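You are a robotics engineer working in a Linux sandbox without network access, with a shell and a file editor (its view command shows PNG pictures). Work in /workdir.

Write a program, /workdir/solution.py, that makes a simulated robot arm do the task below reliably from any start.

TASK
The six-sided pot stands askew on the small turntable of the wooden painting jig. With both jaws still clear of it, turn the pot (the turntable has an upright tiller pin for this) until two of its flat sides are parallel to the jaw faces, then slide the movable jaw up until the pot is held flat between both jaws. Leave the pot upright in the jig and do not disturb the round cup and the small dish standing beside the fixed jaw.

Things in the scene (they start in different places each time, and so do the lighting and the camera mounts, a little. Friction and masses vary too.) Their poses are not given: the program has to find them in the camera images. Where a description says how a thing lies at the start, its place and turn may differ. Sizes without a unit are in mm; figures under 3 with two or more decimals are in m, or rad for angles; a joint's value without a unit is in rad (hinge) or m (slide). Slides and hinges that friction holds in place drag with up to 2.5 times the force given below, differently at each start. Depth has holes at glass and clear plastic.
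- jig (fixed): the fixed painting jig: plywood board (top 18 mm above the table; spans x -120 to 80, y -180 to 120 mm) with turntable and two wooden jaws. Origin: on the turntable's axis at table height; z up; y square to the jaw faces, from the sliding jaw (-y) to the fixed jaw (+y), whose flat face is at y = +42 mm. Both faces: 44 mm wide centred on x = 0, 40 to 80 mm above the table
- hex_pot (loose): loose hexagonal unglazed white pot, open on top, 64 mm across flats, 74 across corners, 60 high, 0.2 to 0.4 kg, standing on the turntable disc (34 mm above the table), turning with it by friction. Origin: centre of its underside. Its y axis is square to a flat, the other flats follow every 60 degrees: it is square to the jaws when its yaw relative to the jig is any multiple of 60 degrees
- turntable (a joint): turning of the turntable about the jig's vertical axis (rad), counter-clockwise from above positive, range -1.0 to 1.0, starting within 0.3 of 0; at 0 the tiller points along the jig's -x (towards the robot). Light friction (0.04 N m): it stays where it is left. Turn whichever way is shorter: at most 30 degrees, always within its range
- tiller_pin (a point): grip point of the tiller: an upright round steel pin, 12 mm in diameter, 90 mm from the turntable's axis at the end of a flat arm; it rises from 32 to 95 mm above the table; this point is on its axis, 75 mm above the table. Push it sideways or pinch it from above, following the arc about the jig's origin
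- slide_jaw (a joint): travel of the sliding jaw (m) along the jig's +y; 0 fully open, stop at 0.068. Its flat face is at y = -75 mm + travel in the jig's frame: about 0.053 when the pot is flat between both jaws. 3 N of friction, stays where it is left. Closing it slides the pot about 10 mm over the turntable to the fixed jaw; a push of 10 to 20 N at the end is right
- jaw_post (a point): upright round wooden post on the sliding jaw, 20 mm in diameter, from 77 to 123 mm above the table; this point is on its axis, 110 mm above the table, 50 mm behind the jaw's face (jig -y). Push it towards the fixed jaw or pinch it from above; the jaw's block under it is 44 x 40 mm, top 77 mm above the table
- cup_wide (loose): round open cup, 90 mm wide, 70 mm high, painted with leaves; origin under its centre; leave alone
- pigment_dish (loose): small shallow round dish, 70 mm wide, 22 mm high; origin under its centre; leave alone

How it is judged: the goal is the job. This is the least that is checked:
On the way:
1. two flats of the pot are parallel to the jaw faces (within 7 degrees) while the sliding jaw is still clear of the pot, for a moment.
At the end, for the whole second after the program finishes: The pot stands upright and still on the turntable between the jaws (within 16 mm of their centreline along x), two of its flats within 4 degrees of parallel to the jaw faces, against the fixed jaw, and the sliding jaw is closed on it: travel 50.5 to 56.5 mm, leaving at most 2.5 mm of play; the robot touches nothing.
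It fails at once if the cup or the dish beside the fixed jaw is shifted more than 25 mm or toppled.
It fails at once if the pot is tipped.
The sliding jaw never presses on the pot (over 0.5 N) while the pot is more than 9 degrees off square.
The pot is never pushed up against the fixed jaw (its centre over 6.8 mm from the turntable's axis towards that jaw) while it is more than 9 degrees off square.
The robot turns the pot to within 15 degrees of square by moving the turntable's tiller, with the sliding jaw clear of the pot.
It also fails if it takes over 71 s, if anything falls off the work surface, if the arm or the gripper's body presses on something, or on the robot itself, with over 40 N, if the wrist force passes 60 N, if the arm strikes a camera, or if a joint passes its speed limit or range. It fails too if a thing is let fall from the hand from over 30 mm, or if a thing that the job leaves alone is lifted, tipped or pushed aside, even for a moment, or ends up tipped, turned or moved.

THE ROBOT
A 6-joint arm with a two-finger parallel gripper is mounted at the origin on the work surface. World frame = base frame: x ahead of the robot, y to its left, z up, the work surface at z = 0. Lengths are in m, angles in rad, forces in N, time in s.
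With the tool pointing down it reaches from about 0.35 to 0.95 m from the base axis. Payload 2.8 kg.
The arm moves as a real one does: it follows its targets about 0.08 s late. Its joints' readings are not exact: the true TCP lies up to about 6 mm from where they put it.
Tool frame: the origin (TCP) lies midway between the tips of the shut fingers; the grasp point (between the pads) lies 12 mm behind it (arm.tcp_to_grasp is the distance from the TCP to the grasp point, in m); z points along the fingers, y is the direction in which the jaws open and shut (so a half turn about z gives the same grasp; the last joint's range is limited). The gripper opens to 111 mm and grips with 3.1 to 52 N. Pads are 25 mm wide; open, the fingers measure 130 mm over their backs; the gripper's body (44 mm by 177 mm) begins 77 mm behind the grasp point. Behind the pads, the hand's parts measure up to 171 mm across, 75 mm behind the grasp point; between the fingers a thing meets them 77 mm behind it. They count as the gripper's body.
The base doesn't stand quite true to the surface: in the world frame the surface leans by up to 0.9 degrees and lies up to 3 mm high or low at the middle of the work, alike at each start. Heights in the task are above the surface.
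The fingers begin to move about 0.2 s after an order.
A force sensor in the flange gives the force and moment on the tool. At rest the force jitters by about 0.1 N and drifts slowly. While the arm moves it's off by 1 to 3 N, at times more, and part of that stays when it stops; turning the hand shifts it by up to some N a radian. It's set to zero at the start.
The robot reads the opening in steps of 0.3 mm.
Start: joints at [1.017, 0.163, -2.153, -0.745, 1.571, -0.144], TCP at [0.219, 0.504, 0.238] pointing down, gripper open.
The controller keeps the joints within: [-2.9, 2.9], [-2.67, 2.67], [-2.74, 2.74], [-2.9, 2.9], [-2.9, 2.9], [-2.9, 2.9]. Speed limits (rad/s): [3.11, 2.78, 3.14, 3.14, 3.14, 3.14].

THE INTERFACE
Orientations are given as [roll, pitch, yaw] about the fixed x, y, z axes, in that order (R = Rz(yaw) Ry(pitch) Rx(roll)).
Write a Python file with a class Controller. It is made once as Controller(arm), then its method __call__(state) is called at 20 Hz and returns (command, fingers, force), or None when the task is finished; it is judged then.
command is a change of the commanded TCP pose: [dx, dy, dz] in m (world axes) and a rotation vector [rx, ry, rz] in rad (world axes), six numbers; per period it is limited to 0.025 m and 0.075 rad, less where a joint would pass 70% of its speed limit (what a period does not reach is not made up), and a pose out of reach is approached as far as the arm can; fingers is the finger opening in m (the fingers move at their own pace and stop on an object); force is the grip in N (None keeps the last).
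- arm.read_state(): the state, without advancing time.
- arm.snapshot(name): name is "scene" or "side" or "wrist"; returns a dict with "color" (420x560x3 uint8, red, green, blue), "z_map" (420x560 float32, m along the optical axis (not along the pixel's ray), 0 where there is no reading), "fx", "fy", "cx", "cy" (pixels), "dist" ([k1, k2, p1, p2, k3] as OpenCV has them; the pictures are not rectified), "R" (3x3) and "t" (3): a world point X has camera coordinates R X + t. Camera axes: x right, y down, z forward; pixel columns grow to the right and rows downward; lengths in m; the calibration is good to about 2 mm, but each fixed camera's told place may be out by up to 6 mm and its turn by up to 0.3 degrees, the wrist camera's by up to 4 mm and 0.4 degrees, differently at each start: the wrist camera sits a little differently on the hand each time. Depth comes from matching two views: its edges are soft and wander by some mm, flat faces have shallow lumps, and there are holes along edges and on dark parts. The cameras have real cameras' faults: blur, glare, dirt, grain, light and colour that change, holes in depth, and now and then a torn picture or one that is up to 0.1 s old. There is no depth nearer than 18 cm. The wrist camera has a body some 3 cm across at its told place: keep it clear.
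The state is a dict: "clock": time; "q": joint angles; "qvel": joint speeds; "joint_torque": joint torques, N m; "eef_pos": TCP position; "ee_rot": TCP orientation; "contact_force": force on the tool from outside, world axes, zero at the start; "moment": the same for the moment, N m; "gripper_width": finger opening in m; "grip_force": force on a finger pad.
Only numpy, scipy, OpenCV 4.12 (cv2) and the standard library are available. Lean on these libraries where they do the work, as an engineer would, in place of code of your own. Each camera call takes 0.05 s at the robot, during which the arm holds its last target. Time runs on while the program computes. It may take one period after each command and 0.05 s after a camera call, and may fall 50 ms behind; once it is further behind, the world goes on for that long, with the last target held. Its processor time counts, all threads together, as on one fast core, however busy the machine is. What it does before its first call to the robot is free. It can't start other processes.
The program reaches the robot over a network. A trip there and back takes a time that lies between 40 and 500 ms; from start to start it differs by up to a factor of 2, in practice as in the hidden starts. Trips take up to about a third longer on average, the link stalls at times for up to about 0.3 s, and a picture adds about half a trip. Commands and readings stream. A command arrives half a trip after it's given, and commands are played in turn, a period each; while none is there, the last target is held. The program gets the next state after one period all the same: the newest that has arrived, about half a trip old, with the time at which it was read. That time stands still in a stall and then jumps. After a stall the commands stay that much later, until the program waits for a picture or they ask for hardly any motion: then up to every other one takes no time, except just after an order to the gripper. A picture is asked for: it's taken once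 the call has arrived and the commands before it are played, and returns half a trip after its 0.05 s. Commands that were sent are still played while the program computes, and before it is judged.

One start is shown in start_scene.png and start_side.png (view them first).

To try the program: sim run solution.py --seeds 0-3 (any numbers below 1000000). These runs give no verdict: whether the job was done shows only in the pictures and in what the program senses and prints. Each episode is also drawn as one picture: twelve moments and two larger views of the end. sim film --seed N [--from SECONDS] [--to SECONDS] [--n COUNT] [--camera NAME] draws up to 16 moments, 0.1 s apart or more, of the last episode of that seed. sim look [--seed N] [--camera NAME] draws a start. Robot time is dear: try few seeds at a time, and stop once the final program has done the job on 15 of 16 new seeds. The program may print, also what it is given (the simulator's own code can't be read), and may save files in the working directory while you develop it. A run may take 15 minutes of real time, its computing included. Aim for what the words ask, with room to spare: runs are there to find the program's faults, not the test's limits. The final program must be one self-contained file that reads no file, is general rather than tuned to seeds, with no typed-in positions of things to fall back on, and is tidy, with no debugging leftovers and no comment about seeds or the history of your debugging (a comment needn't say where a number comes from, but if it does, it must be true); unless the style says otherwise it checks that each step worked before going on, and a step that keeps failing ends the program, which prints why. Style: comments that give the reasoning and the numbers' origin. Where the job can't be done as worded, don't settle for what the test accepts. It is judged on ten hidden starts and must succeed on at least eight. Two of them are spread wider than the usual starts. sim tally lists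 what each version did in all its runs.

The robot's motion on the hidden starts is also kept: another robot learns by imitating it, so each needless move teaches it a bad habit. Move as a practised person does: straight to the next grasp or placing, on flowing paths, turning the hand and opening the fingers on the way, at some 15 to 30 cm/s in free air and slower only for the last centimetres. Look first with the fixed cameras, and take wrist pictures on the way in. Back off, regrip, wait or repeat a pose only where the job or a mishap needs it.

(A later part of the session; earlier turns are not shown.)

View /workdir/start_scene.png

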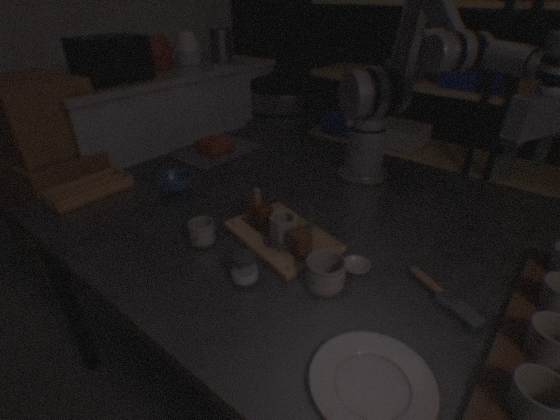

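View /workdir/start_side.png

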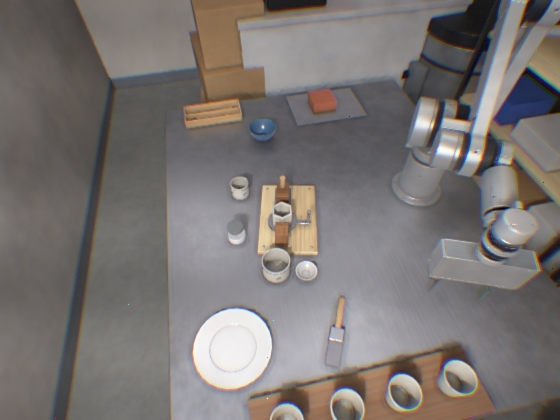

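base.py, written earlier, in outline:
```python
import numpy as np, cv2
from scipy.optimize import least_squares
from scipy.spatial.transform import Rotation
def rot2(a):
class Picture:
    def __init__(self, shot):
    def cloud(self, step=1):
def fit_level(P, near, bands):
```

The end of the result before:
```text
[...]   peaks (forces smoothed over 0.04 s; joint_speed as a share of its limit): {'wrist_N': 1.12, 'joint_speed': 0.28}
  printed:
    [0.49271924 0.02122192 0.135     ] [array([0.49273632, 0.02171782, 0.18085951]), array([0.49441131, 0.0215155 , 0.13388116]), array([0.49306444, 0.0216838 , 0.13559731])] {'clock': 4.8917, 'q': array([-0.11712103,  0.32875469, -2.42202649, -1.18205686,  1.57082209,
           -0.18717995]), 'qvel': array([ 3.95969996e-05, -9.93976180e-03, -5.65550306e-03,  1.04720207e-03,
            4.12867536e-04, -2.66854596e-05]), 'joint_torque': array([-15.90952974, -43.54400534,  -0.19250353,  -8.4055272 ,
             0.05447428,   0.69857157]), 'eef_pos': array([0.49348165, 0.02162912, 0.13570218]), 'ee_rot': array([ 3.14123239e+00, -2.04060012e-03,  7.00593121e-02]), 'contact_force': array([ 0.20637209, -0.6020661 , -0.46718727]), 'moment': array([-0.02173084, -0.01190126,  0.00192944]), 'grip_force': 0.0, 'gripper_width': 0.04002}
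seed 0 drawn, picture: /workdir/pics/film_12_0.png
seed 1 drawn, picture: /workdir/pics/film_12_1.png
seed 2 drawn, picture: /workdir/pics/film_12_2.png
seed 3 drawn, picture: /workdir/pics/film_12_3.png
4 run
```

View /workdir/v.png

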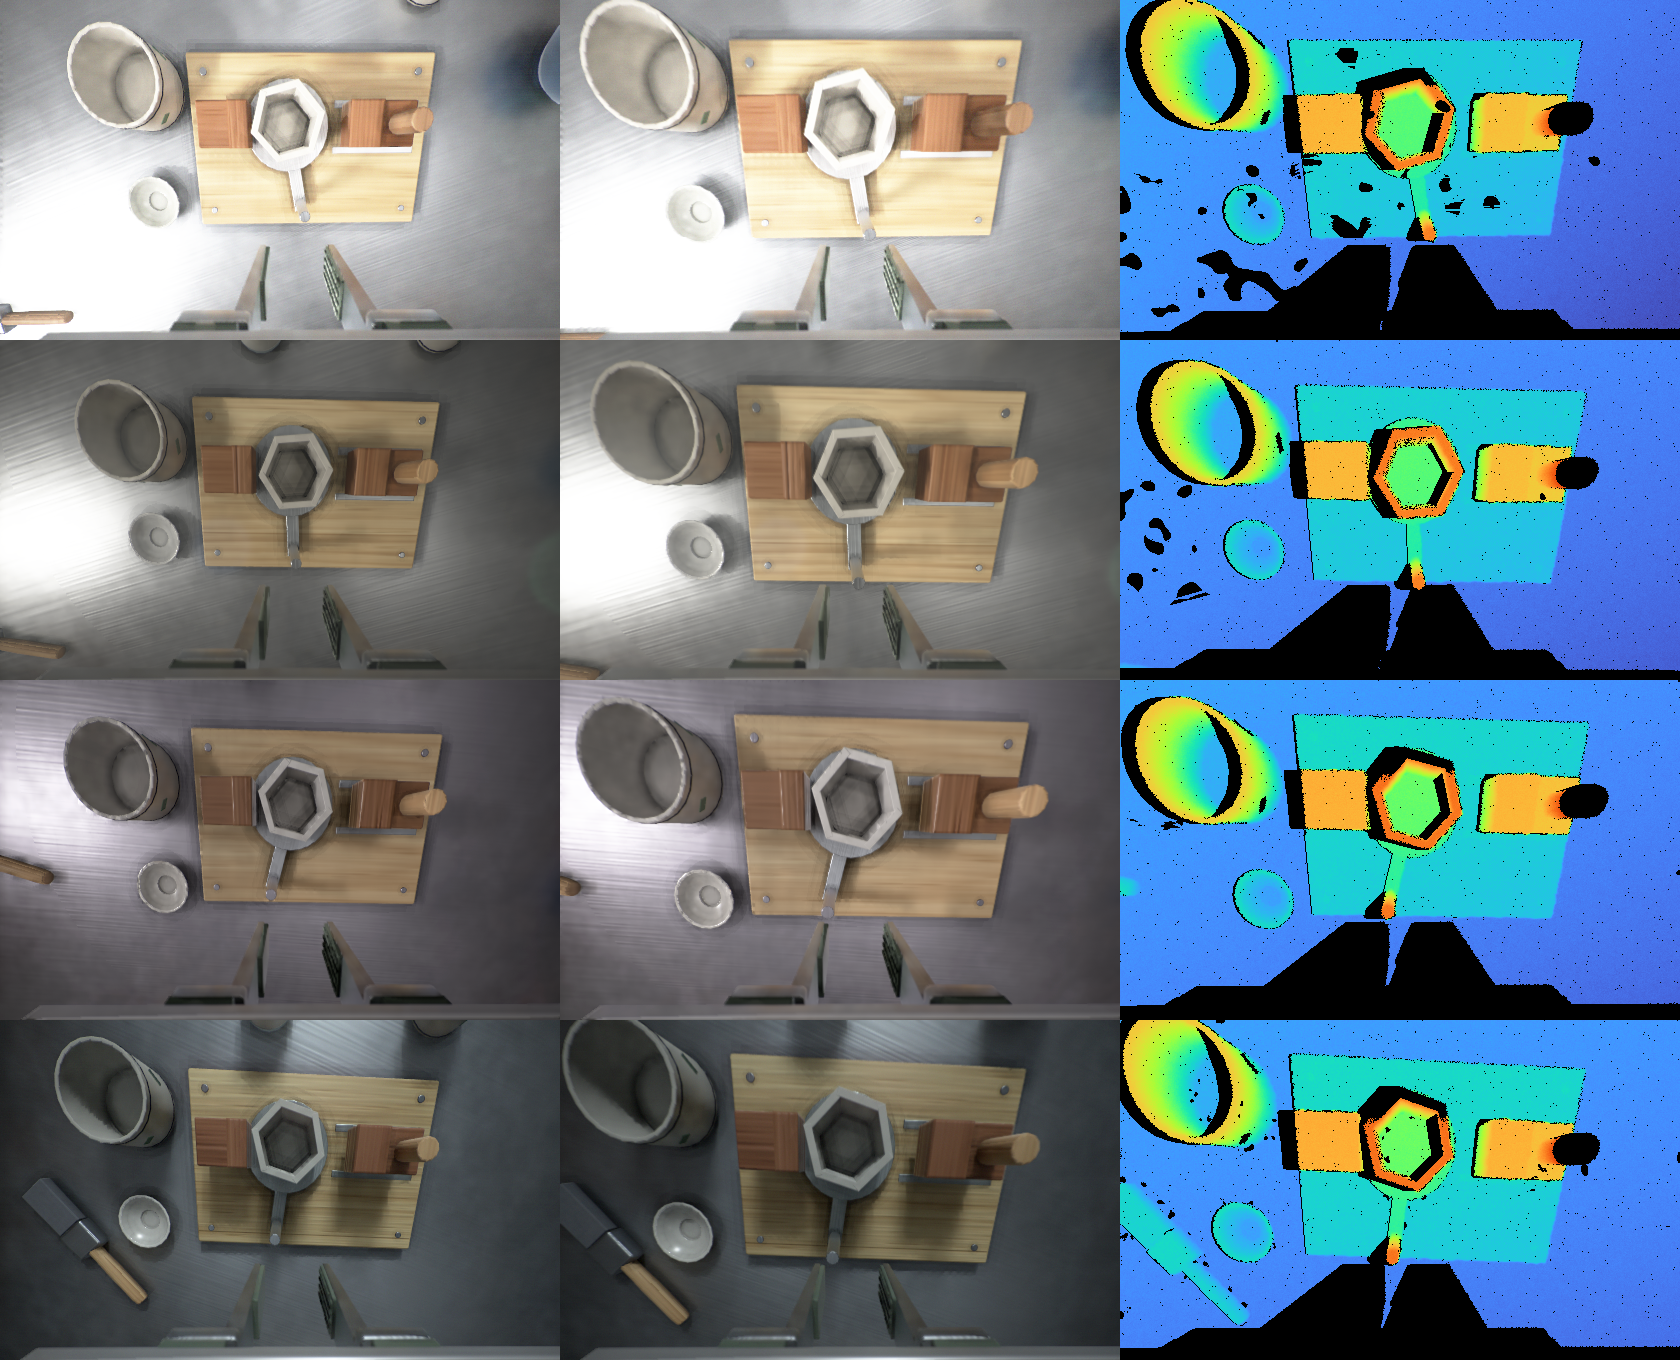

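```bash
cd /workdir; cat > viz4.py <<'E'
from base import *
import glob,pickle
rows=[]
for f in sorted(glob.glob('data/w_*'))[:4]:
    d=pickle.load(open(f,'rb')); x,y,yaw,pl=d['jig']
    p=Picture(d['w1']); P=p.cloud()
    L=(P[:,:2]-[x,y])@rot2(yaw); h=P[:,2]-P[:,:2]@pl[:2]-pl[2]
    m=(L[:,0]>-.11)&(L[:,0]<.07)&(L[:,1]>-.17)&(L[:,1]<.11)&(abs(h-.018)<.012)
    Q=P[m]-[x,y,0]
    b=fit_level(Q,np.median(Q[:,2]),(.006,.003,.002)); 
    hb=P[:,2]-(P[:,:2]-[x,y])@b[:2]-b[2]+.018
    print(b,np.std(hb[m][abs(hb[m]-.018)<.003]))
    for nm,mm in dict(table=(abs(hb)<.006)&(np.hypot(*L.T)<.2),rim=(np.hypot(*L.T)<.04)&(hb>.088),fj=(abs(L[:,0])<.015)&(abs(L[:,1]-.06)<.012),post=(hb>.115)&(np.hypot(L[:,0],L[:,1]+.12)<.03),pin=(hb>.088)&(np.hypot(L[:,0]+.09,L[:,1])<.04),arm=(hb>.024)&(hb<.04)&(np.hypot(L[:,0]+.065,L[:,1])<.015)).items(): print('  ',nm,mm.sum(),np.median(hb[mm]).round(4),np.median(L[mm],0).round(4))
    row=[]
    for z,r,gx,gy in ((.018,.0008,(-.14,.1),(-.2,.14)),(.094,.0008*2/3,(-.11,.05),(-.16,.07))):
        X,Y=np.meshgrid(gx[1]-np.arange(300)*r,np.arange(gy[1],gy[0],-r),indexing='ij')
        W=np.stack([X,Y],-1)@rot2(yaw).T
        W=np.dstack([W+[x,y],W@b[:2]+b[2]+z-.018])
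        C=W@p.R.T+p.t; uv=((C/C[...,2:])@p.K.T).astype(np.float32)
        im=cv2.remap(p.color[...,::-1].copy(),uv[...,0],uv[...,1],cv2.INTER_CUBIC)
        row.append(im)
        dd=cv2.remap(p.depth,uv[...,0],uv[...,1],cv2.INTER_NEAREST)
        dh=(C[...,2]-dd)
        im2=cv2.applyColorMap(np.clip((dh+.025)/.05*255,0,255).astype(np.uint8),cv2.COLORMAP_TURBO); im2[dd==0]=0
        row.append(cv2.addWeighted(im2,.6,im,.4,0))
    rows.append(np.hstack(row))
cv2.imwrite('v.png',np.vstack(rows))
E
python viz4.py
```

View /workdir/v.png

View /workdir/pics/film_12_0.png

```text
[0.02439123 0.0130842  0.02482706] 0.000849679892188962
   table 22953 -0.0001 [0.0994 0.0258]
   rim 1163 0.0938 [0.0038 0.0011]
   fj 760 0.08 [0.0005 0.0601]
   post 520 0.1228 [ 0.0054 -0.1084]
   pin 100 0.0946 [-0.0816 -0.013 ]
   arm 205 0.0319 [-0.0643 -0.0062]
[0.01600703 0.01006702 0.02415291] 0.0004533178719968261
   table 23852 0.0019 [0.0966 0.0265]
   rim 1377 0.0947 [ 0.0014 -0.004 ]
   fj 759 0.081 [0.0006 0.06  ]
   post 494 0.1235 [-0.0032 -0.1135]
   pin 104 0.0948 [-0.0891 -0.0037]
   arm 271 0.0326 [-0.0655 -0.0021]
[0.02222984 0.01187233 0.02737004] 0.000865628863929433
   table 23321 -0.0 [0.0988 0.0342]
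   rim 1412 0.0935 [ 0.011  -0.0028]
   fj 755 0.0797 [0.0007 0.0599]
   post 523 0.1223 [ 0.0039 -0.1175]
   pin 100 0.0944 [-0.0788  0.0229]
   arm 32 0.03 [-0.0617  0.0122]
[0.02073076 0.01377177 0.02804601] 0.0008230933484355895
   table 24202 0.0 [0.0965 0.0287]
   rim 1397 0.0934 [0.0086 0.0043]
   fj 771 0.0798 [0.0001 0.0599]
   post 493 0.1222 [-0.0017 -0.1123]
   pin 101 0.0947 [-0.0837  0.0178]
   arm 87 0.0316 [-0.063   0.0107]
```

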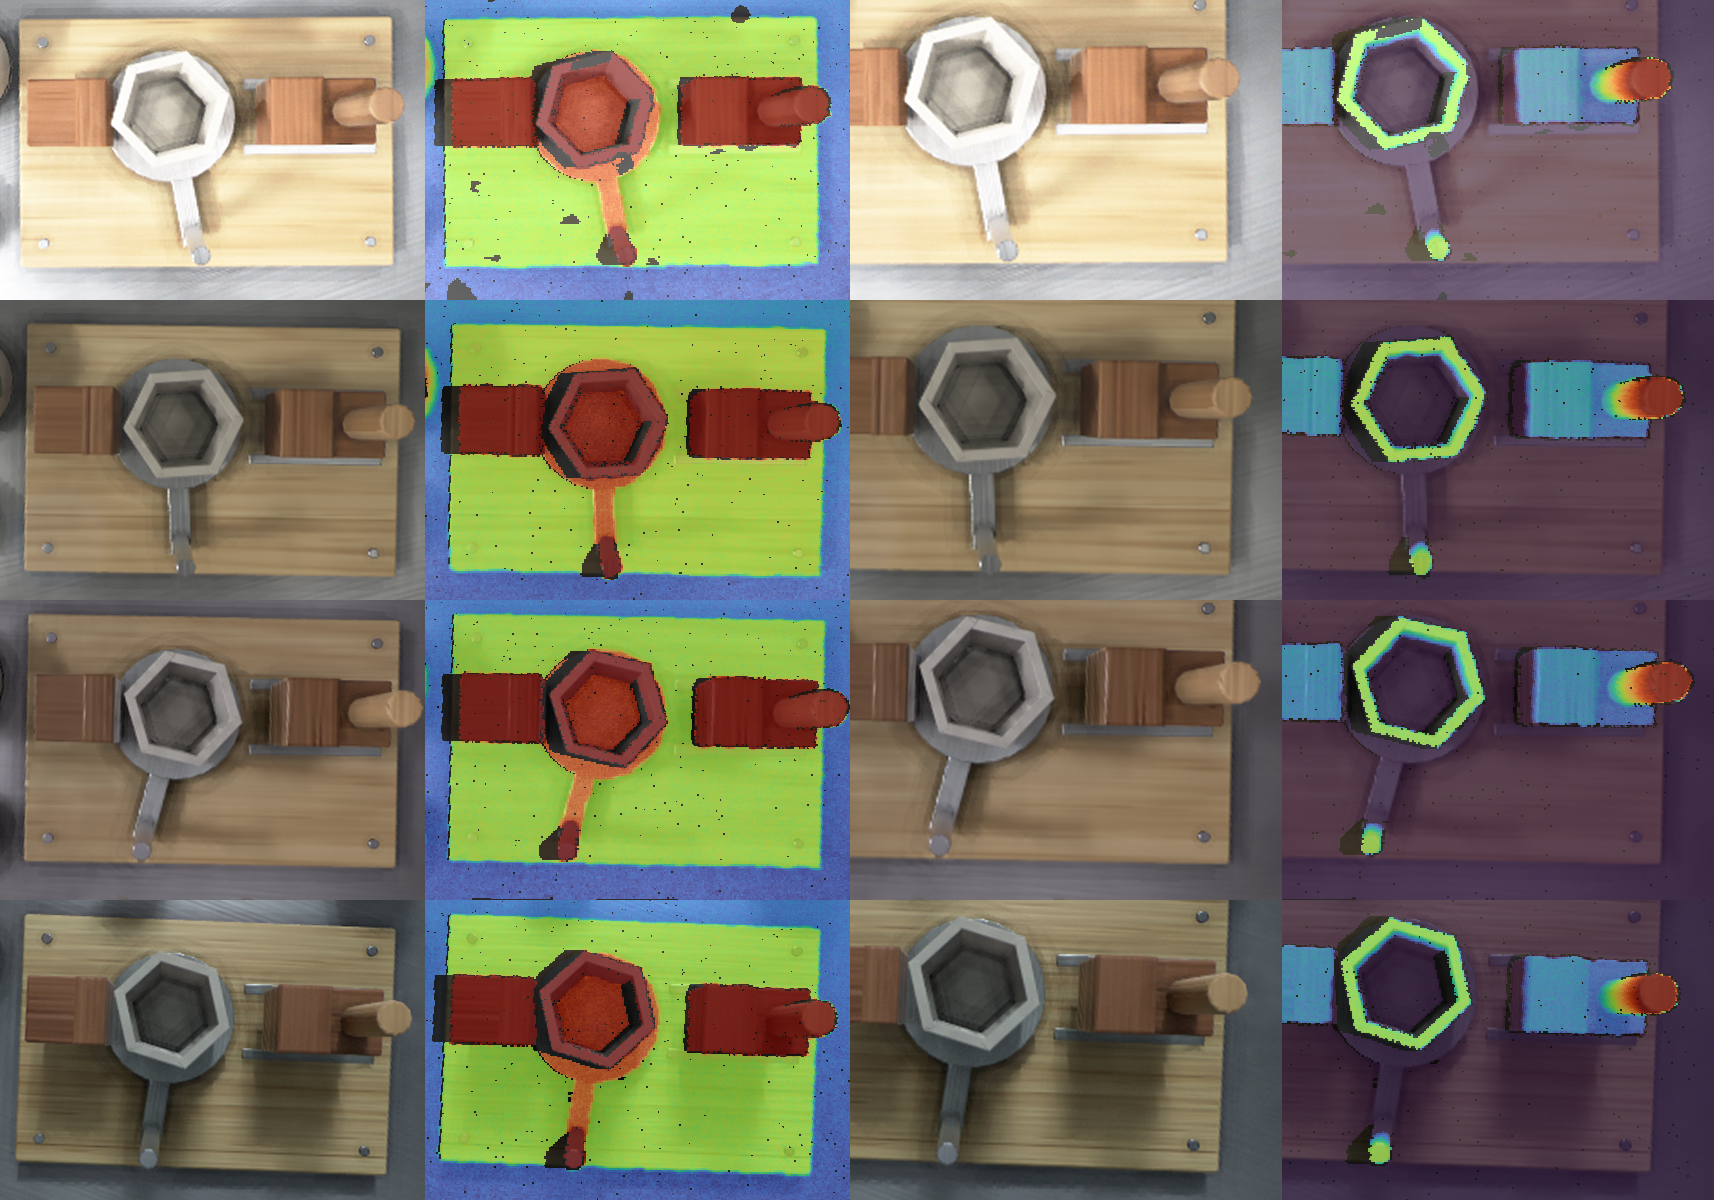

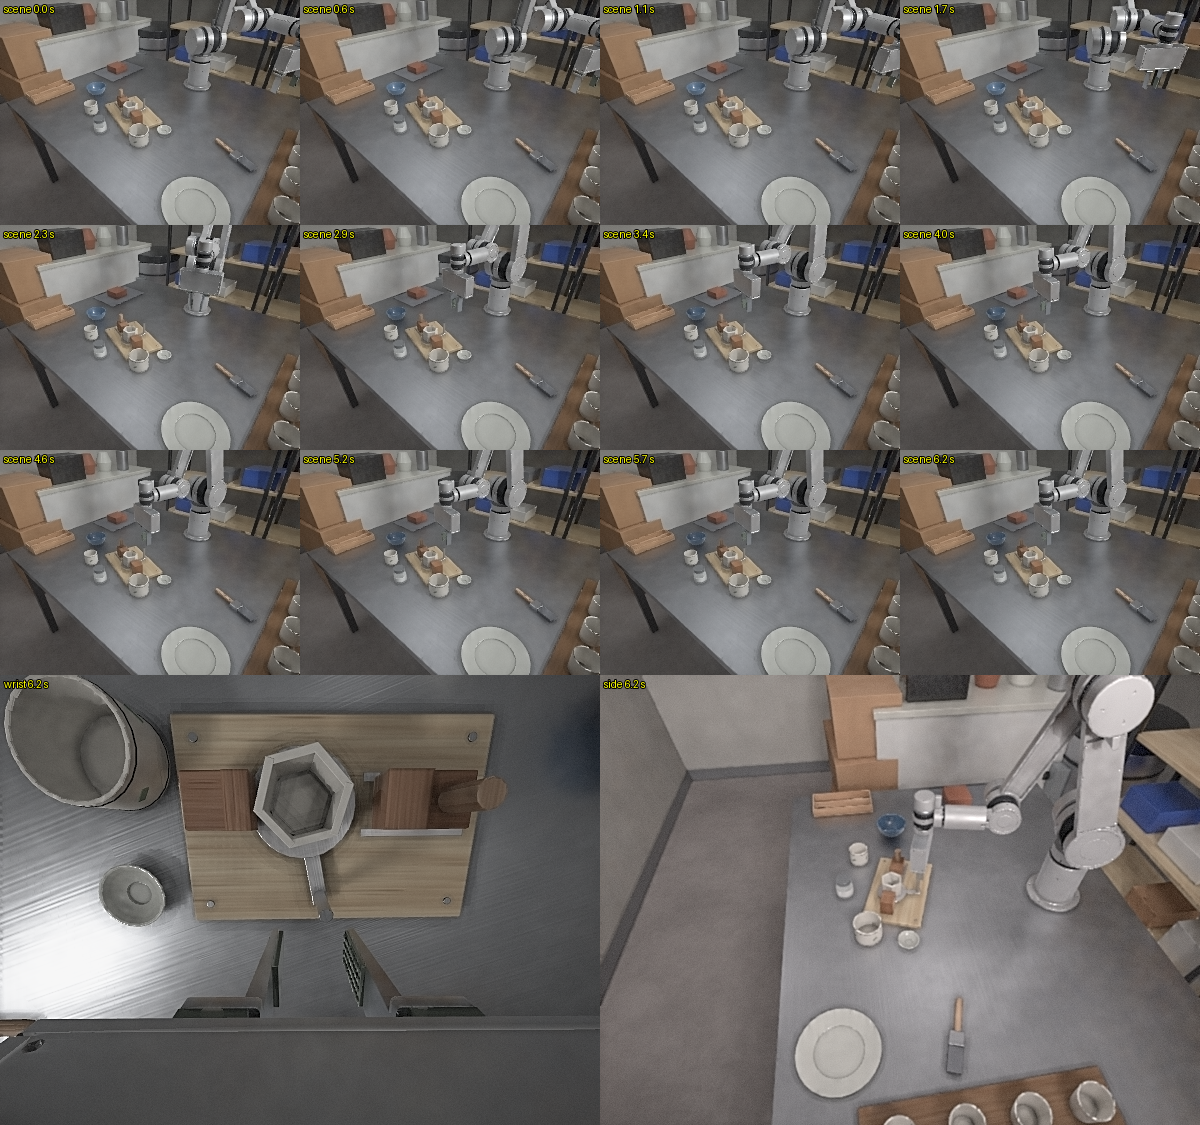

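```bash
cd /workdir; cat > perc.py <<'E'
"""Square a hexagonal pot in a painting jig by its tiller, then close the sliding jaw on it.

The fixed cameras find the jig roughly. One wrist picture on the way in gives the jig's frame,
the pot's yaw, the tiller pin and the jaw's post. The hand pinches the pin and carries it along
its arc until the picture shows the pot square, then hops over to the post and pushes it with
one pad until the force says the pot is clamped. A last picture checks the result.

Units are m, rad, N and s. "Jig coordinates" are those of the task: origin on the turntable's
axis at table height, +y from the sliding jaw to the fixed jaw.
"""
import cv2
import numpy as np
from scipy.optimize import least_squares
from scipy.spatial.transform import Rotation

cv2.setNumThreads(1)  # processor time of all threads counts, so more threads gain nothing

# Dimensions from the task, in jig coordinates.
BOARD_X, BOARD_Y, BOARD_TOP = (-0.120, 0.080), (-0.180, 0.120), 0.018
JAW_HALF_WIDTH, FIXED_FACE_Y = 0.022, 0.042
POT_APOTHEM, POT_CORNER, POT_TOP = 0.032, 0.037, 0.094
PIN_ARM, PIN_RADIUS, PIN_TOP, PIN_GRIP_Z = 0.090, 0.006, 0.095, 0.075
POST_RADIUS, POST_TOP, POST_GRIP_Z = 0.010, 0.123, 0.110
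POST_OPEN_Y = -0.125            # jaw face at -75 mm, post 50 mm behind it
CLAMPED_TRAVEL = 0.053
TILLER_RANGE = 1.0
SIXTH = np.pi / 3
POT_INNER_APOTHEM = 0.025       # not in the task: measured in wrist pictures


class Failure(Exception):
    """A step did not work; the message says why."""


def rot2(angle):
    return np.array([[np.cos(angle), -np.sin(angle)], [np.sin(angle), np.cos(angle)]])


def off_square(yaw):
    """The pot's yaw from the nearest multiple of 60 degrees."""
    return (yaw + SIXTH / 2) % SIXTH - SIXTH / 2


# ---------------------------------------------------------------- seeing

class Frame:
    """The jig's pose in the world, leaning with the surface it stands on."""

    def __init__(self, origin, normal, yaw):
        self.origin, self.yaw = np.asarray(origin, float), yaw
        z = normal / np.linalg.norm(normal)
        y = np.cross(z, [np.cos(yaw), np.sin(yaw), 0.0])
        y /= np.linalg.norm(y)
        self.axes = np.column_stack([np.cross(y, z), y, z])

    def to_world(self, points):
        return np.asarray(points) @ self.axes.T + self.origin

    def to_jig(self, points):
        return (points - self.origin) @ self.axes


class Picture:
    """One snapshot with its camera model."""

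    def __init__(self, shot):
        self.color, self.depth = shot["color"], shot["z_map"]
        self.K = np.array([[shot["fx"], 0, shot["cx"]], [0, shot["fy"], shot["cy"]], [0, 0, 1.0]])
        self.dist, self.R, self.t = (np.asarray(shot[k], float) for k in ("dist", "R", "t"))

    def cloud(self):
        """World points of all pixels that have depth."""
        v, u = np.nonzero(self.depth > 0)
        if len(v) < 1000:
            raise Failure("the picture has no depth")
        pixels = np.c_[u, v].astype(np.float32)[:, None]
        rays = cv2.undistortPoints(pixels, self.K, self.dist)[:, 0]
        z = self.depth[v, u]
        return (np.c_[rays * z[:, None], z] - self.t) @ self.R

    def sample(self, image, frame, xy, height, interpolation=cv2.INTER_LINEAR):
        """The image's values, and the depths to expect, at a grid of jig points at one height."""
        points = frame.to_world(np.dstack([xy, np.full(xy.shape[:2], height)])) @ self.R.T + self.t
        pixels = cv2.projectPoints(points.reshape(-1, 3), np.zeros(3), np.zeros(3),
                                   self.K, self.dist)[0]
        pixels = pixels.reshape(xy.shape).astype(np.float32)
        return cv2.remap(image, pixels, None, interpolation), points[..., 2]


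def fit_level(points, height, bands):
    """Plane z = a x + b y + c through the points near a height, trimmed by narrowing bands."""
    plane = np.array([0.0, 0.0, height])
    basis = np.c_[points[:, :2], np.ones(len(points))]
    for band in bands:
        near = np.abs(points[:, 2] - basis @ plane) < band
        if near.sum() < 200:
            raise Failure("too little flat surface in the picture")
        plane = np.linalg.lstsq(basis[near], points[near, 2], rcond=None)[0]
    return plane


def inside_board(x, y, margin=0.0):
    return ((x > BOARD_X[0] - margin) & (x < BOARD_X[1] + margin)
            & (y > BOARD_Y[0] - margin) & (y < BOARD_Y[1] + margin))


def grid(half_count, cell):
    """Square grid of (x, y) about the origin, x down the rows."""
    ticks = np.arange(-half_count, half_count + 1) * cell
    return np.stack(np.meshgrid(ticks, ticks, indexing="ij"), -1)


def find_jig(pictures):
    """Rough jig frame from the fixed cameras, by height alone since the light varies so much.

    A top view of three classes (table, board, tall) is matched with the jig's plan: a ridge
    of jaws and pot on a board with bare table around it.
    """
    cell, half = 0.005, 45
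    corner, shape = np.array([0.15, -0.60]), (190, 240)  # the reach in front of the robot
    view = np.zeros(shape + (3,), np.float32)
    planes = []
    for picture in pictures:
        points = picture.cloud()
        index = np.floor((points[:, :2] - corner) / cell).astype(int)
        keep = (index >= 0).all(1) & (index < shape).all(1) & (np.abs(points[:, 2] - 0.05) < 0.09)
        points, index = points[keep], index[keep]
        # Each camera is levelled on its own, as each has its own mounting error.
        plane = fit_level(points[::7], 0.0, (0.025, 0.012, 0.006, 0.005))
        planes.append(plane)
        h = points[:, 2] - points[:, :2] @ plane[:2] - plane[2]
        for k, member in enumerate((h < 0.009, (h > 0.009) & (h < 0.028), h > 0.055)):
            view[index[member, 0], index[member, 1], k] = 1

    matches = []
    for yaw in np.radians(np.arange(-72, 73, 4)):  # the tiller's side faces the robot
        x, y = np.moveaxis(grid(half, cell) @ rot2(yaw), -1, 0)
        board = inside_board(x, y)
        around = inside_board(x, y, 0.02) & ~board
        ridge = (((np.abs(x) < JAW_HALF_WIDTH) & (y > -0.135) & (y < 0.090))
                 | (np.hypot(x, y) < POT_CORNER))
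        flat = board & ~ridge
        plan = np.dstack([1.0 * around - board, 1.0 * flat - around, 3.0 * ridge - flat])
        scores = cv2.matchTemplate(view, plan.astype(np.float32), cv2.TM_CCORR)
        _, score, _, (col, row) = cv2.minMaxLoc(scores)
        matches.append((score / plan.clip(0).sum(), row, col, yaw))
    score, row, col, yaw = max(matches)
    if score < 0.4:  # a jig scores about 0.7
        raise Failure(f"no jig in the fixed cameras' pictures (best match {score:.2f})")
    xy = corner + (np.array([row, col]) + half + 0.5) * cell
    a, b, c = np.mean(planes, 0)
    return Frame([*xy, xy @ (a, b) + c], np.array([-a, -b, 1.0]), yaw)


def fit_outline(points, normals, distances, scale):
    """Robust shift, turn and swelling of an outline onto points found on its sides.

    Side i of the outline is normals[i] . p = distances[i]. The swelling takes up blur and
    scale errors, which would otherwise pull the fit towards the sides seen best.
    """
    def misfit(p):
        return np.sum((points - p[:2]) * (normals @ rot2(p[2]).T), 1) - distances - p[3]

    fit = least_squares(misfit, np.zeros(4), loss="cauchy", f_scale=scale,
                        x_scale=[1, 1, 20, 1], max_nfev=30)
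    return fit.x[:2], fit.x[2], np.abs(fit.fun) < 2 * scale


def refine_jig(picture, cloud, frame):
    """Exact jig frame from a wrist picture: the board's plane, then the depth step round it."""
    local = frame.to_jig(cloud[::3])
    local = local[inside_board(local[:, 0], local[:, 1], -0.015) & (local[:, 2] < 0.04)]
    if len(local) < 200:
        raise Failure("the wrist camera does not see the board")
    a, b, c = fit_level(local, np.median(local[:, 2]), (0.006, 0.003, 0.002))
    normal = frame.axes @ [-a, -b, 1.0]
    frame = Frame(frame.to_world([0, 0, c - BOARD_TOP]), normal, frame.yaw)

    xs, ys = (np.arange(lo + 0.015, hi - 0.015, 0.004) for lo, hi in (BOARD_X, BOARD_Y))
    sides = [((x, y), (0, sign)) for y, sign in zip(BOARD_Y, (-1, 1)) for x in xs]
    sides += [((x, y), (sign, 0)) for x, sign in zip(BOARD_X, (-1, 1)) for y in ys]
    stations, normals = np.array(sides).transpose(1, 0, 2)
    for reach, scale in ((0.025, 0.003), (0.008, 0.001)):
        offsets = np.linspace(-reach, reach, 41)
        probes = stations[:, None] + offsets[:, None] * normals[:, None]
        depth, expected = picture.sample(picture.depth, frame, probes, BOARD_TOP, cv2.INTER_NEAREST)
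        on_board = np.abs(depth - expected) < BOARD_TOP / 2
        on_table = depth - expected >= BOARD_TOP / 2
        # The step lies where board samples so far most outnumber table samples; holes abstain.
        step = np.argmax(np.cumsum(1.0 * on_board - on_table, 1), 1)
        seen = (on_board.sum(1) > 3) & (on_table.sum(1) > 3)
        if seen.mean() < 0.4:
            raise Failure("too little of the board's edge is seen")
        edge = probes[np.arange(len(step)), step]
        shift, turn, agree = fit_outline(edge[seen], normals[seen],
                                         np.sum(stations * normals, 1)[seen], scale)
        frame = Frame(frame.to_world([*shift, 0]), normal, frame.yaw + turn)
    DBG['board']=(seen.mean().round(2),agree.mean().round(2))
    if agree.mean() < 0.7:
        raise Failure("the board's edges do not fit its outline")
    return frame


def find_pot(picture, frame):
    """Centre and yaw off square of the pot, from the edges of its rim.

    Brightness is used, not depth: with the pin in hand the rim is too near for depth. In the
    blue channel the white rim is brighter than both the wood outside and the shaded inside.
    """
    blue = np.log(picture.color[..., 2].astype(np.float32) + 10)
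    cell, half = 0.001, 40
    top, _ = picture.sample(blue, frame, grid(half + 18, cell), POT_TOP)
    top = cv2.GaussianBlur(top, (0, 0), 1.0)
    slope = np.dstack(np.gradient(top))
    slope /= np.linalg.norm(slope, axis=2, keepdims=True) + 0.03  # so that glare cannot dominate

    # Stations on the six outer and six inner edges of a square pot, short of the corners.
    stations, normals, distances, signs = [], [], [], []
    for apothem, sign in ((POT_APOTHEM, -1), (POT_INNER_APOTHEM, 1)):
        for k in range(6):
            for along in np.linspace(-0.46, 0.46, 15):
                stations.append(rot2(k * SIXTH) @ [along * apothem, apothem])
                normals.append(rot2(k * SIXTH) @ [0, 1])
                distances.append(apothem)
                signs.append(sign)
    stations, normals, distances, signs = map(np.array, (stations, normals, distances, signs))

    matches = []
    for yaw in np.radians(np.arange(-30, 30, 3)):
        plan = np.zeros((2 * half + 1, 2 * half + 1, 2), np.float32)
        rows, cols = np.round(stations @ rot2(yaw).T / cell).astype(int).T + half
        plan[rows, cols] = signs[:, None] * normals @ rot2(yaw).T
        _, score, _, (col, row) = cv2.minMaxLoc(cv2.matchTemplate(slope, plan, cv2.TM_CCORR))
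        matches.append((score, row, col, yaw))
    _, row, col, yaw = max(matches)
    centre = (np.array([row, col]) - 18) * cell

    offsets = np.linspace(-0.003, 0.003, 31)
    probes = stations[:, None] + offsets[:, None] * normals[:, None]
    for _ in range(2):
        profile, _ = picture.sample(blue, frame, probes @ rot2(yaw).T + centre, POT_TOP,
                                    cv2.INTER_CUBIC)
        rise = signs[:, None] * cv2.GaussianBlur(np.gradient(profile, axis=1), (11, 1), 2.0)
        peak = np.argmax(rise, 1)
        seen = (peak > 0) & (peak < len(offsets) - 1) & (rise.max(1) > 0.004)
        if seen.mean() < 0.4:
            raise Failure("too little of the pot's rim is seen")
        edge = probes[np.arange(len(peak)), peak]
        shift, turn, agree = fit_outline(edge[seen], normals[seen], distances[seen], 0.0004)
        centre, yaw = centre + rot2(yaw) @ shift, yaw + turn
    DBG['pot']=(seen.mean().round(2),agree.mean().round(2),[np.median(offsets[peak][seen&(signs==s)]*1e3).round(2) for s in(-1,1)])
    if agree.sum() < 0.45 * len(stations):
        raise Failure("the rim's edges do not fit a hexagon")
    return centre, off_square(yaw)


def find_top(local, where, top, radius, name):
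    """Centre (x, y) of the flat top of an upright round bar among the points in a region."""
    xy = local[where & (np.abs(local[:, 2] - top) < 0.004), :2]
    if len(xy) < 15:
        raise Failure(f"the {name} is not seen")
    xy = xy[np.linalg.norm(xy - np.median(xy, 0), axis=1) < 1.6 * radius]
    if len(xy) < 15:
        raise Failure(f"the {name}'s top is not round")
    return np.percentile(xy, [5, 95], axis=0).mean(0)


def find_tiller(local):
    """The turntable's angle, from the top of its pin."""
    on_arc = (np.abs(np.hypot(local[:, 0], local[:, 1]) - PIN_ARM) < 0.012) & (local[:, 0] < -0.04)
    x, y = find_top(local, on_arc, PIN_TOP, PIN_RADIUS, "tiller pin")
    DBG['pinr']=round(np.hypot(x,y),4)
    return np.arctan2(-y, -x)


def find_travel(local):
    """The sliding jaw's travel, from the top of its post."""
    on_track = (np.abs(local[:, 0]) < JAW_HALF_WIDTH) & (np.abs(local[:, 1] + 0.09) < 0.06)
    DBG['postx']=find_top(local, on_track, POST_TOP, POST_RADIUS, "jaw post")[0].round(4)
    return find_top(local, on_track, POST_TOP, POST_RADIUS, "jaw post")[1] - POST_OPEN_Y
DBG={}
E
cat > ev.py <<'E'
from perc import *
import glob,pickle,time
np.set_printoptions(suppress=True,precision=4,legacy='1.25')
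for f in sorted(glob.glob('data/w_*')):
    d=pickle.load(open(f,'rb')); t=time.process_time()
    F0=find_jig([Picture(d['scene']),Picture(d['side'])]); print(f,F0.origin,np.degrees(F0.yaw),time.process_time()-t)
    for k in('w1','w2','w3'):
        t=time.process_time(); DBG.clear()
        p=Picture(d[k]); c=p.cloud(); F=refine_jig(p,c,F0); L=F.to_jig(c); t1=time.process_time()
        ce,y=find_pot(p,F); t2=time.process_time()
        try: tr=find_travel(L)
        except Failure: tr=0
        print('  ',F.origin,'yaw %.2f pot %.2f til %.2f trav %.1f'%(*np.degrees([F.yaw,y,find_tiller(L)]),tr*1e3),ce*1e3,DBG,'%.2f %.2f'%(t1-t,t2-t1))
E
OMP_NUM_THREADS=1 python ev.py
```

```text
data/w_0.573_-0.068.pkl [ 0.5725 -0.0675  0.0023] -20.0 0.21760060999999997
   [ 0.5812 -0.0646  0.0071] yaw -19.66 pot -16.28 til 10.64 trav 12.2 [0.704  1.7371] {'board': (0.89, 0.97), 'pot': (0.79, 0.9, [0.2, 0.4]), 'postx': -0.0002, 'pinr': 0.0892} 0.03 0.03
   [ 0.5804 -0.0647  0.0069] yaw -19.59 pot -16.45 til 10.48 trav 0.0 [0.9904 1.6565] {'board': (0.82, 0.99), 'pot': (0.75, 0.73, [0.4, 0.2]), 'pinr': 0.0889} 0.03 0.03
   [ 0.5804 -0.0647  0.0069] yaw -19.71 pot -16.27 til 10.66 trav 0.0 [1.1724 1.5598] {'board': (0.86, 0.99), 'pot': (0.94, 0.75, [0.2, 0.4]), 'pinr': 0.0893} 0.03 0.04
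data/w_0.578_-0.038.pkl [ 0.5775 -0.0325 -0.0054] -16.0 0.21290645000000008
   [ 0.5788 -0.037   0.0077] yaw -16.90 pot -24.93 til 3.49 trav 10.4 [-2.3652 -2.7198] {'board': (0.87, 0.99), 'pot': (0.92, 0.77, [-0.2, 0.8]), 'postx': -0.0002, 'pinr': 0.0892} 0.03 0.04
   [ 0.5783 -0.0369  0.0072] yaw -16.88 pot -25.03 til 3.37 trav 0.0 [-2.1907 -2.3582] {'board': (0.86, 0.99), 'pot': (0.93, 0.74, [-0.2, 0.6]), 'pinr': 0.0892} 0.03 0.04
   [ 0.5782 -0.0367  0.0072] yaw -16.79 pot -25.32 til 3.26 trav 0.0 [-1.947  -2.5693] {'board': (0.86, 0.99), 'pot': (0.92, 0.7, [-0.2, 0.8]), 'pinr': 0.0894} 0.03 0.04
data/w_0.583_0.027.pkl [0.5825 0.0275 0.0036] 4.0 0.2131144089999999
   [0.5914 0.0286 0.0096] yaw 2.94 pot 17.58 til -14.07 trav 6.2 [-0.0333 -2.1824] {'board': (0.89, 0.99), 'pot': (0.87, 0.87, [0.2, 0.6]), 'postx': -0.0002, 'pinr': 0.0893} 0.03 0.03
   [0.5909 0.0282 0.0092] yaw 2.89 pot 18.00 til -14.12 trav 0.0 [ 0.0966 -1.8404] {'board': (0.83, 0.99), 'pot': (0.93, 0.91, [0.0, 0.5]), 'pinr': 0.0889} 0.03 0.03
   [0.5908 0.0282 0.0092] yaw 2.92 pot 17.65 til -14.14 trav 0.0 [ 0.1529 -1.999 ] {'board': (0.83, 1.0), 'pot': (0.94, 0.89, [0.0, 0.6]), 'pinr': 0.0889} 0.03 0.03
data/w_0.588_0.208.pkl [0.5875 0.2075 0.0003] 20.0 0.20884085000000008
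   [0.5915 0.2148 0.0103] yaw 17.77 pot 15.14 til -6.27 trav 6.7 [ 2.4958 -0.923 ] {'board': (0.88, 0.99), 'pot': (0.99, 0.73, [0.2, 0.2]), 'postx': -0.0002, 'pinr': 0.0896} 0.03 0.03
   [0.5912 0.2145 0.0099] yaw 17.72 pot 15.13 til -6.49 trav 0.0 [ 2.3136 -0.7455] {'board': (0.83, 0.99), 'pot': (0.9, 0.8, [0.2, 0.4]), 'pinr': 0.0891} 0.03 0.04
   [0.5911 0.2145 0.0099] yaw 17.69 pot 15.11 til -6.56 trav 0.0 [ 2.4722 -0.8255] {'board': (0.83, 0.99), 'pot': (0.96, 0.77, [0.0, 0.4]), 'pinr': 0.0891} 0.03 0.03
```

```bash
cd /workdir; grep -v "DBG" perc.py | sed 's/^POT_INNER_APOTHEM = 0.025  /POT_INNER_APOTHEM = 0.0255 /' > solution.py
cat >> solution.py <<'E'


# ---------------------------------------------------------------- moving

PERIOD = 0.05
FREE_SPEED = 0.28               # cruising speed in free air
LOOK_HEIGHT = 0.165             # TCP height that keeps the post's top beyond depth's 18 cm limit
OPENING = 0.036                 # 12 mm spare each side of the pin, 8 mm each side of the post
PINCH_FORCE = 6.0               # the tiller needs at most 0.1 N m / 90 mm, about 1 N
BRACE_FORCE = 45.0              # so that a finger does not give way when it pushes the post
BUMP_FORCE = 15.0               # well above the sensor's error while moving
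CLAMP_FORCE = 12.0
SQUARE_ENOUGH = np.radians(2.0)  # half the tolerance; the rim is measured to about 0.3 degrees
TRIES = 3


def pointing_down(yaw):
    """Hand orientation with the camera towards `yaw` and the fingers opening across that."""
    return Rotation.from_euler("xyz", [np.pi, 0, yaw])


def bezier(*controls):
    """Dense points along the Bezier curve of the given control points."""
    s = np.linspace(0, 1, 100)[:, None, None]
    points = np.array(controls, float)[None]
    while points.shape[1] > 1:
        points = (1 - s) * points[:, :-1] + s * points[:, 1:]
    return points[:, 0]


def progress(length, speed, ramp_up, ramp_down):
    """Share of a path done after each period: smooth speed ramps with a cruise between."""
    duration = max(length / speed + (ramp_up + ramp_down) / 2, ramp_up + ramp_down)
    count = int(np.ceil(duration / PERIOD))
    t = (np.arange(count) + 0.5) * PERIOD
    ramp = np.minimum(np.minimum(t / ramp_up, (count * PERIOD - t) / ramp_down), 1)
    done = np.cumsum(np.sin(ramp * np.pi / 2) ** 2)
    return done / done[-1]


class Controller:
    """The job is written as one generator, which yields a command each period."""

    def __init__(self, arm):
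        self.arm = arm
        self.fingers, self.grip = OPENING, PINCH_FORCE
        self.state = self.position = self.rotation = self.frame = None
        # How far the pads lie from where the wrist camera has them, along the fingers' opening.
        self.pad_offset = 0.0
        self.job = self.run()

    def __call__(self, state):
        self.state = state
        try:
            return next(self.job, None)
        except Failure as failure:
            print(f"Giving up: {failure}")
            return None

    # -- single motions

    def command(self, position, rotation):
        change = np.r_[position - self.position, (rotation * self.rotation.inv()).as_rotvec()]
        self.position, self.rotation = position, rotation
        return change, self.fingers, self.grip

    def wait_for(self, condition, timeout):
        """Hold still until the condition is met; returns whether it was."""
        for _ in range(round(timeout / PERIOD)):
            if condition():
                return True
            yield self.command(self.position, self.rotation)
        return condition()

    def follow(self, path, yaw, speed, ramps=(0.4, 0.5), guard=None):
        """Move the TCP along a path while turning evenly to `yaw`.

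        With `guard`, stops and returns False if the force changes by more than that.
        """
        along = np.r_[0, np.cumsum(np.linalg.norm(np.diff(path, axis=0), axis=1))]
        start, force = self.rotation, self.state["contact_force"].copy()
        turn = (pointing_down(yaw) * start.inv()).as_rotvec()
        length = max(along[-1], np.linalg.norm(turn) * speed / 1.0)  # turn at 1 rad/s at most
        for share in progress(length, speed, *ramps):
            if guard and np.linalg.norm(self.state["contact_force"] - force) > guard:
                return False
            position = np.array([np.interp(share * along[-1], along, axis) for axis in path.T])
            yield self.command(position, Rotation.from_rotvec(share * turn) * start)
        return True

    def tcp_for(self, x, y, z, angle=0.0):
        """World TCP that puts the grasp point at a jig point, the hand turned `angle` in the jig."""
        dx, dy = rot2(angle) @ [0, self.pad_offset]
        return self.frame.to_world([x - dx, y - dy, z - self.arm.tcp_to_grasp])

    def tcp_at_pin(self, angle):
        return self.tcp_for(*rot2(angle) @ [-PIN_ARM, 0], PIN_GRIP_Z, angle)

    def above(self, point, height):
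        """The world point over `point` at a height above the table."""
        return self.frame.to_world([*self.frame.to_jig(point)[:2], height])

    def look(self, measure):
        """Apply `measure` to a wrist picture; a torn or glaring picture is taken again."""
        for _ in range(TRIES):
            try:
                return measure(Picture(self.arm.snapshot("wrist")))
            except Failure as failure:
                reason = failure
        raise reason

    def pot_yaw(self):
        return self.look(lambda picture: find_pot(picture, self.frame))[1]

    # -- the steps of the job

    def run(self):
        self.frame = find_jig([Picture(self.arm.snapshot(name)) for name in ("scene", "side")])
        self.position = np.array(self.state["eef_pos"], float)
        self.rotation = Rotation.from_euler("xyz", self.state["ee_rot"])

        view = self.frame.to_world([-PIN_ARM, 0, LOOK_HEIGHT])
        yield from self.follow(bezier(self.position, view + (0, 0, 0.06), view),
                               self.frame.yaw, FREE_SPEED, (0.5, 0.7))
        self.frame, askew, tiller, travel = self.look(self.survey)
        print(f"Pot {np.degrees(askew):.1f} deg off square, tiller at {np.degrees(tiller):.1f} deg, "
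              f"jaw at {travel * 1e3:.1f} mm")

        tiller, askew = yield from self.pinch_pin(tiller, askew)
        yield from self.square_pot(tiller, askew)
        yield from self.close_jaw(travel)

    def survey(self, picture):
        cloud = picture.cloud()
        frame = refine_jig(picture, cloud, self.frame)
        local = frame.to_jig(cloud)
        return frame, find_pot(picture, frame)[1], find_tiller(local), find_travel(local)

    def pinch_pin(self, tiller, askew):
        goal = self.tcp_at_pin(tiller)
        path = bezier(self.position, self.above(goal, LOOK_HEIGHT - 0.02),
                      self.above(goal, PIN_TOP + 0.02), goal)
        if not (yield from self.follow(path, self.frame.yaw + tiller, 0.15, (0.3, 0.6), BUMP_FORCE)):
            raise Failure("bumped on the way down to the pin")
        self.fingers = 0.0
        if not (yield from self.wait_for(lambda: self.state["gripper_width"] < 2 * PIN_RADIUS + 0.002, 2.0)):
            raise Failure("the fingers did not close")
        now = self.pot_yaw()
        nudge = off_square(now - askew)
        self.pad_offset = -PIN_ARM * nudge
        print(f"nudge {np.degrees(nudge):.2f}")
        return tiller + nudge, now

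    def square_pot(self, tiller, askew):
        for _ in range(TRIES):
            goal = tiller - askew
            arc = np.array([self.tcp_at_pin(a) for a in np.linspace(tiller, goal, 30)])
            arc += self.position - arc[0]
            yaw = self.rotation.as_euler("xyz")[2] + goal - tiller
            if not (yield from self.follow(arc, yaw, 0.06, (0.3, 0.4), 25)):
                raise Failure("the tiller does not turn")
            tiller, askew = goal, self.pot_yaw()
            print(f"Turned: pot {np.degrees(askew):.1f} deg off square")
            if abs(askew) < SQUARE_ENOUGH:
                break
        self.fingers = OPENING
        yield from self.wait_for(lambda: self.state["gripper_width"] > 2 * PIN_RADIUS + 0.004, 2.0)

    def close_jaw(self, travel):
        self.grip = BRACE_FORCE
        goal = self.tcp_for(0, POST_OPEN_Y + travel, POST_GRIP_Z)
        path = bezier(self.position, self.above(self.position, 0.19), self.above(goal, 0.20), self.above(goal, 0.17), goal)
        if not (yield from self.follow(path, self.frame.yaw, 0.22, (0.4, 0.7), BUMP_FORCE)):
            raise Failure("bumped on the way to the post")
        slack = OPENING / 2 - POST_RADIUS
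        ahead = self.frame.axes[:, 1]
        zero = self.state["contact_force"].copy()
        end = self.tcp_for(0, POST_OPEN_Y + CLAMPED_TRAVEL + slack, POST_GRIP_Z)
        self.end = end
        while True:
            left = (end - self.position) @ ahead
            gone = (self.position - goal) @ ahead
            push = (zero - self.state["contact_force"]) @ ahead
            if push > CLAMP_FORCE and left < 0.006 or push > 22 or left < -0.008:
                break
            speed = min(0.06, 0.01 + 5 * gone, 0.005 + 3 * max(left - 0.003, 0))
            yield self.command(self.position + ahead * speed * PERIOD, self.rotation)
        yield from self.wait_for(lambda: False, 0.5)
        print("push", (zero - self.state["contact_force"]) @ ahead, "left", left)
        back = self.position - ahead * slack
        yield from self.follow(bezier(self.position, back, back, self.above(back, LOOK_HEIGHT)), self.frame.yaw, 0.18)
        def final(picture):
            cloud = picture.cloud()
            frame = refine_jig(picture, cloud, self.frame)
            return find_pot(picture, frame), find_travel(frame.to_jig(cloud))
        (centre, askew), travel = self.look(final)
        print("final", centre, np.degrees(askew), travel)
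E
cat > tail.py <<'E'


import pickle as _p
_Base=Controller
class _Arm:
    def __init__(s,a,log): s.a=a; s.log=log; s.tcp_to_grasp=a.tcp_to_grasp
    def snapshot(s,n):
        r=s.a.snapshot(n); s.log['pics'].append((n,len(s.log['st']),r)); return r
    def read_state(s): return s.a.read_state()
class Controller(_Base):
    def __init__(s,arm):
        s.log=dict(pics=[],st=[]); super().__init__(_Arm(arm,s.log))
    def __call__(s,st):
        r=super().__call__(st)
        s.log['st'].append((st,None if s.position is None else s.position.copy(),s.fingers))
        if r is None:
            s.log['frame']=(s.frame.origin,s.frame.axes,s.frame.yaw)
            f='data/r_%.3f_%.3f.pkl'%tuple(s.frame.origin[:2]); print(f)
            _p.dump(s.log,open('/workdir/'+f,'wb'))
        return r
E
cat > tr.py <<'E'
import pickle,sys,numpy as np
np.set_printoptions(suppress=True,precision=1,linewidth=200,floatmode='fixed')
d=pickle.load(open(sys.argv[1],'rb')); o,A,_=d['frame']; pics={i:n for n,i,_ in d['pics']}
for i,(s,p,f) in enumerate(d['st']):
    if i<int(sys.argv[2]): continue
    print(i,'%.2f'%s['clock'],(p-o)@A*1e3,(s['eef_pos']-o)@A*1e3,s['contact_force']@A,'%.0f %.1f %.1f'%(f*1e3,s['gripper_width']*1e3,s['grip_force']),pics.get(i,''))
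E
cat solution.py tail.py > dev.py; sim run dev.py --seeds 0-1
```

```text
seed 0: ran (14.5 s, 0.21 s of it while the program computed)
  peaks (forces smoothed over 0.04 s; joint_speed as a share of its limit): {'wrist_N': 16.82, 'joint_speed': 0.28}
  printed:
    Pot -16.6 deg off square, tiller at 10.9 deg, jaw at 12.0 mm
    nudge 0.17
    Turned: pot -1.5 deg off square
    push 16.51277725947812 left -0.003697735132490122
    final [-0.00167746  0.01019157] -0.39137364590863266 0.05360655372948213
    data/r_0.581_-0.065.pkl
seed 1: ran (14.97 s, 0.19 s of it while the program computed)
  peaks (forces smoothed over 0.04 s; joint_speed as a share of its limit): {'wrist_N': 21.28, 'joint_speed': 0.23}
  printed:
    Pot 14.7 deg off square, tiller at -6.5 deg, jaw at 6.6 mm
    nudge -1.75
    Turned: pot 0.7 deg off square
    push 16.712594516059795 left -0.005241336388200127
    final [0.00070421 0.0099852 ] -0.0027244442471315907 0.05372919464645956
    data/r_0.591_0.215.pkl
seed 0 drawn, picture: /workdir/pics/film_14_0.png
seed 1 drawn, picture: /workdir/pics/film_14_1.png
2 run
```

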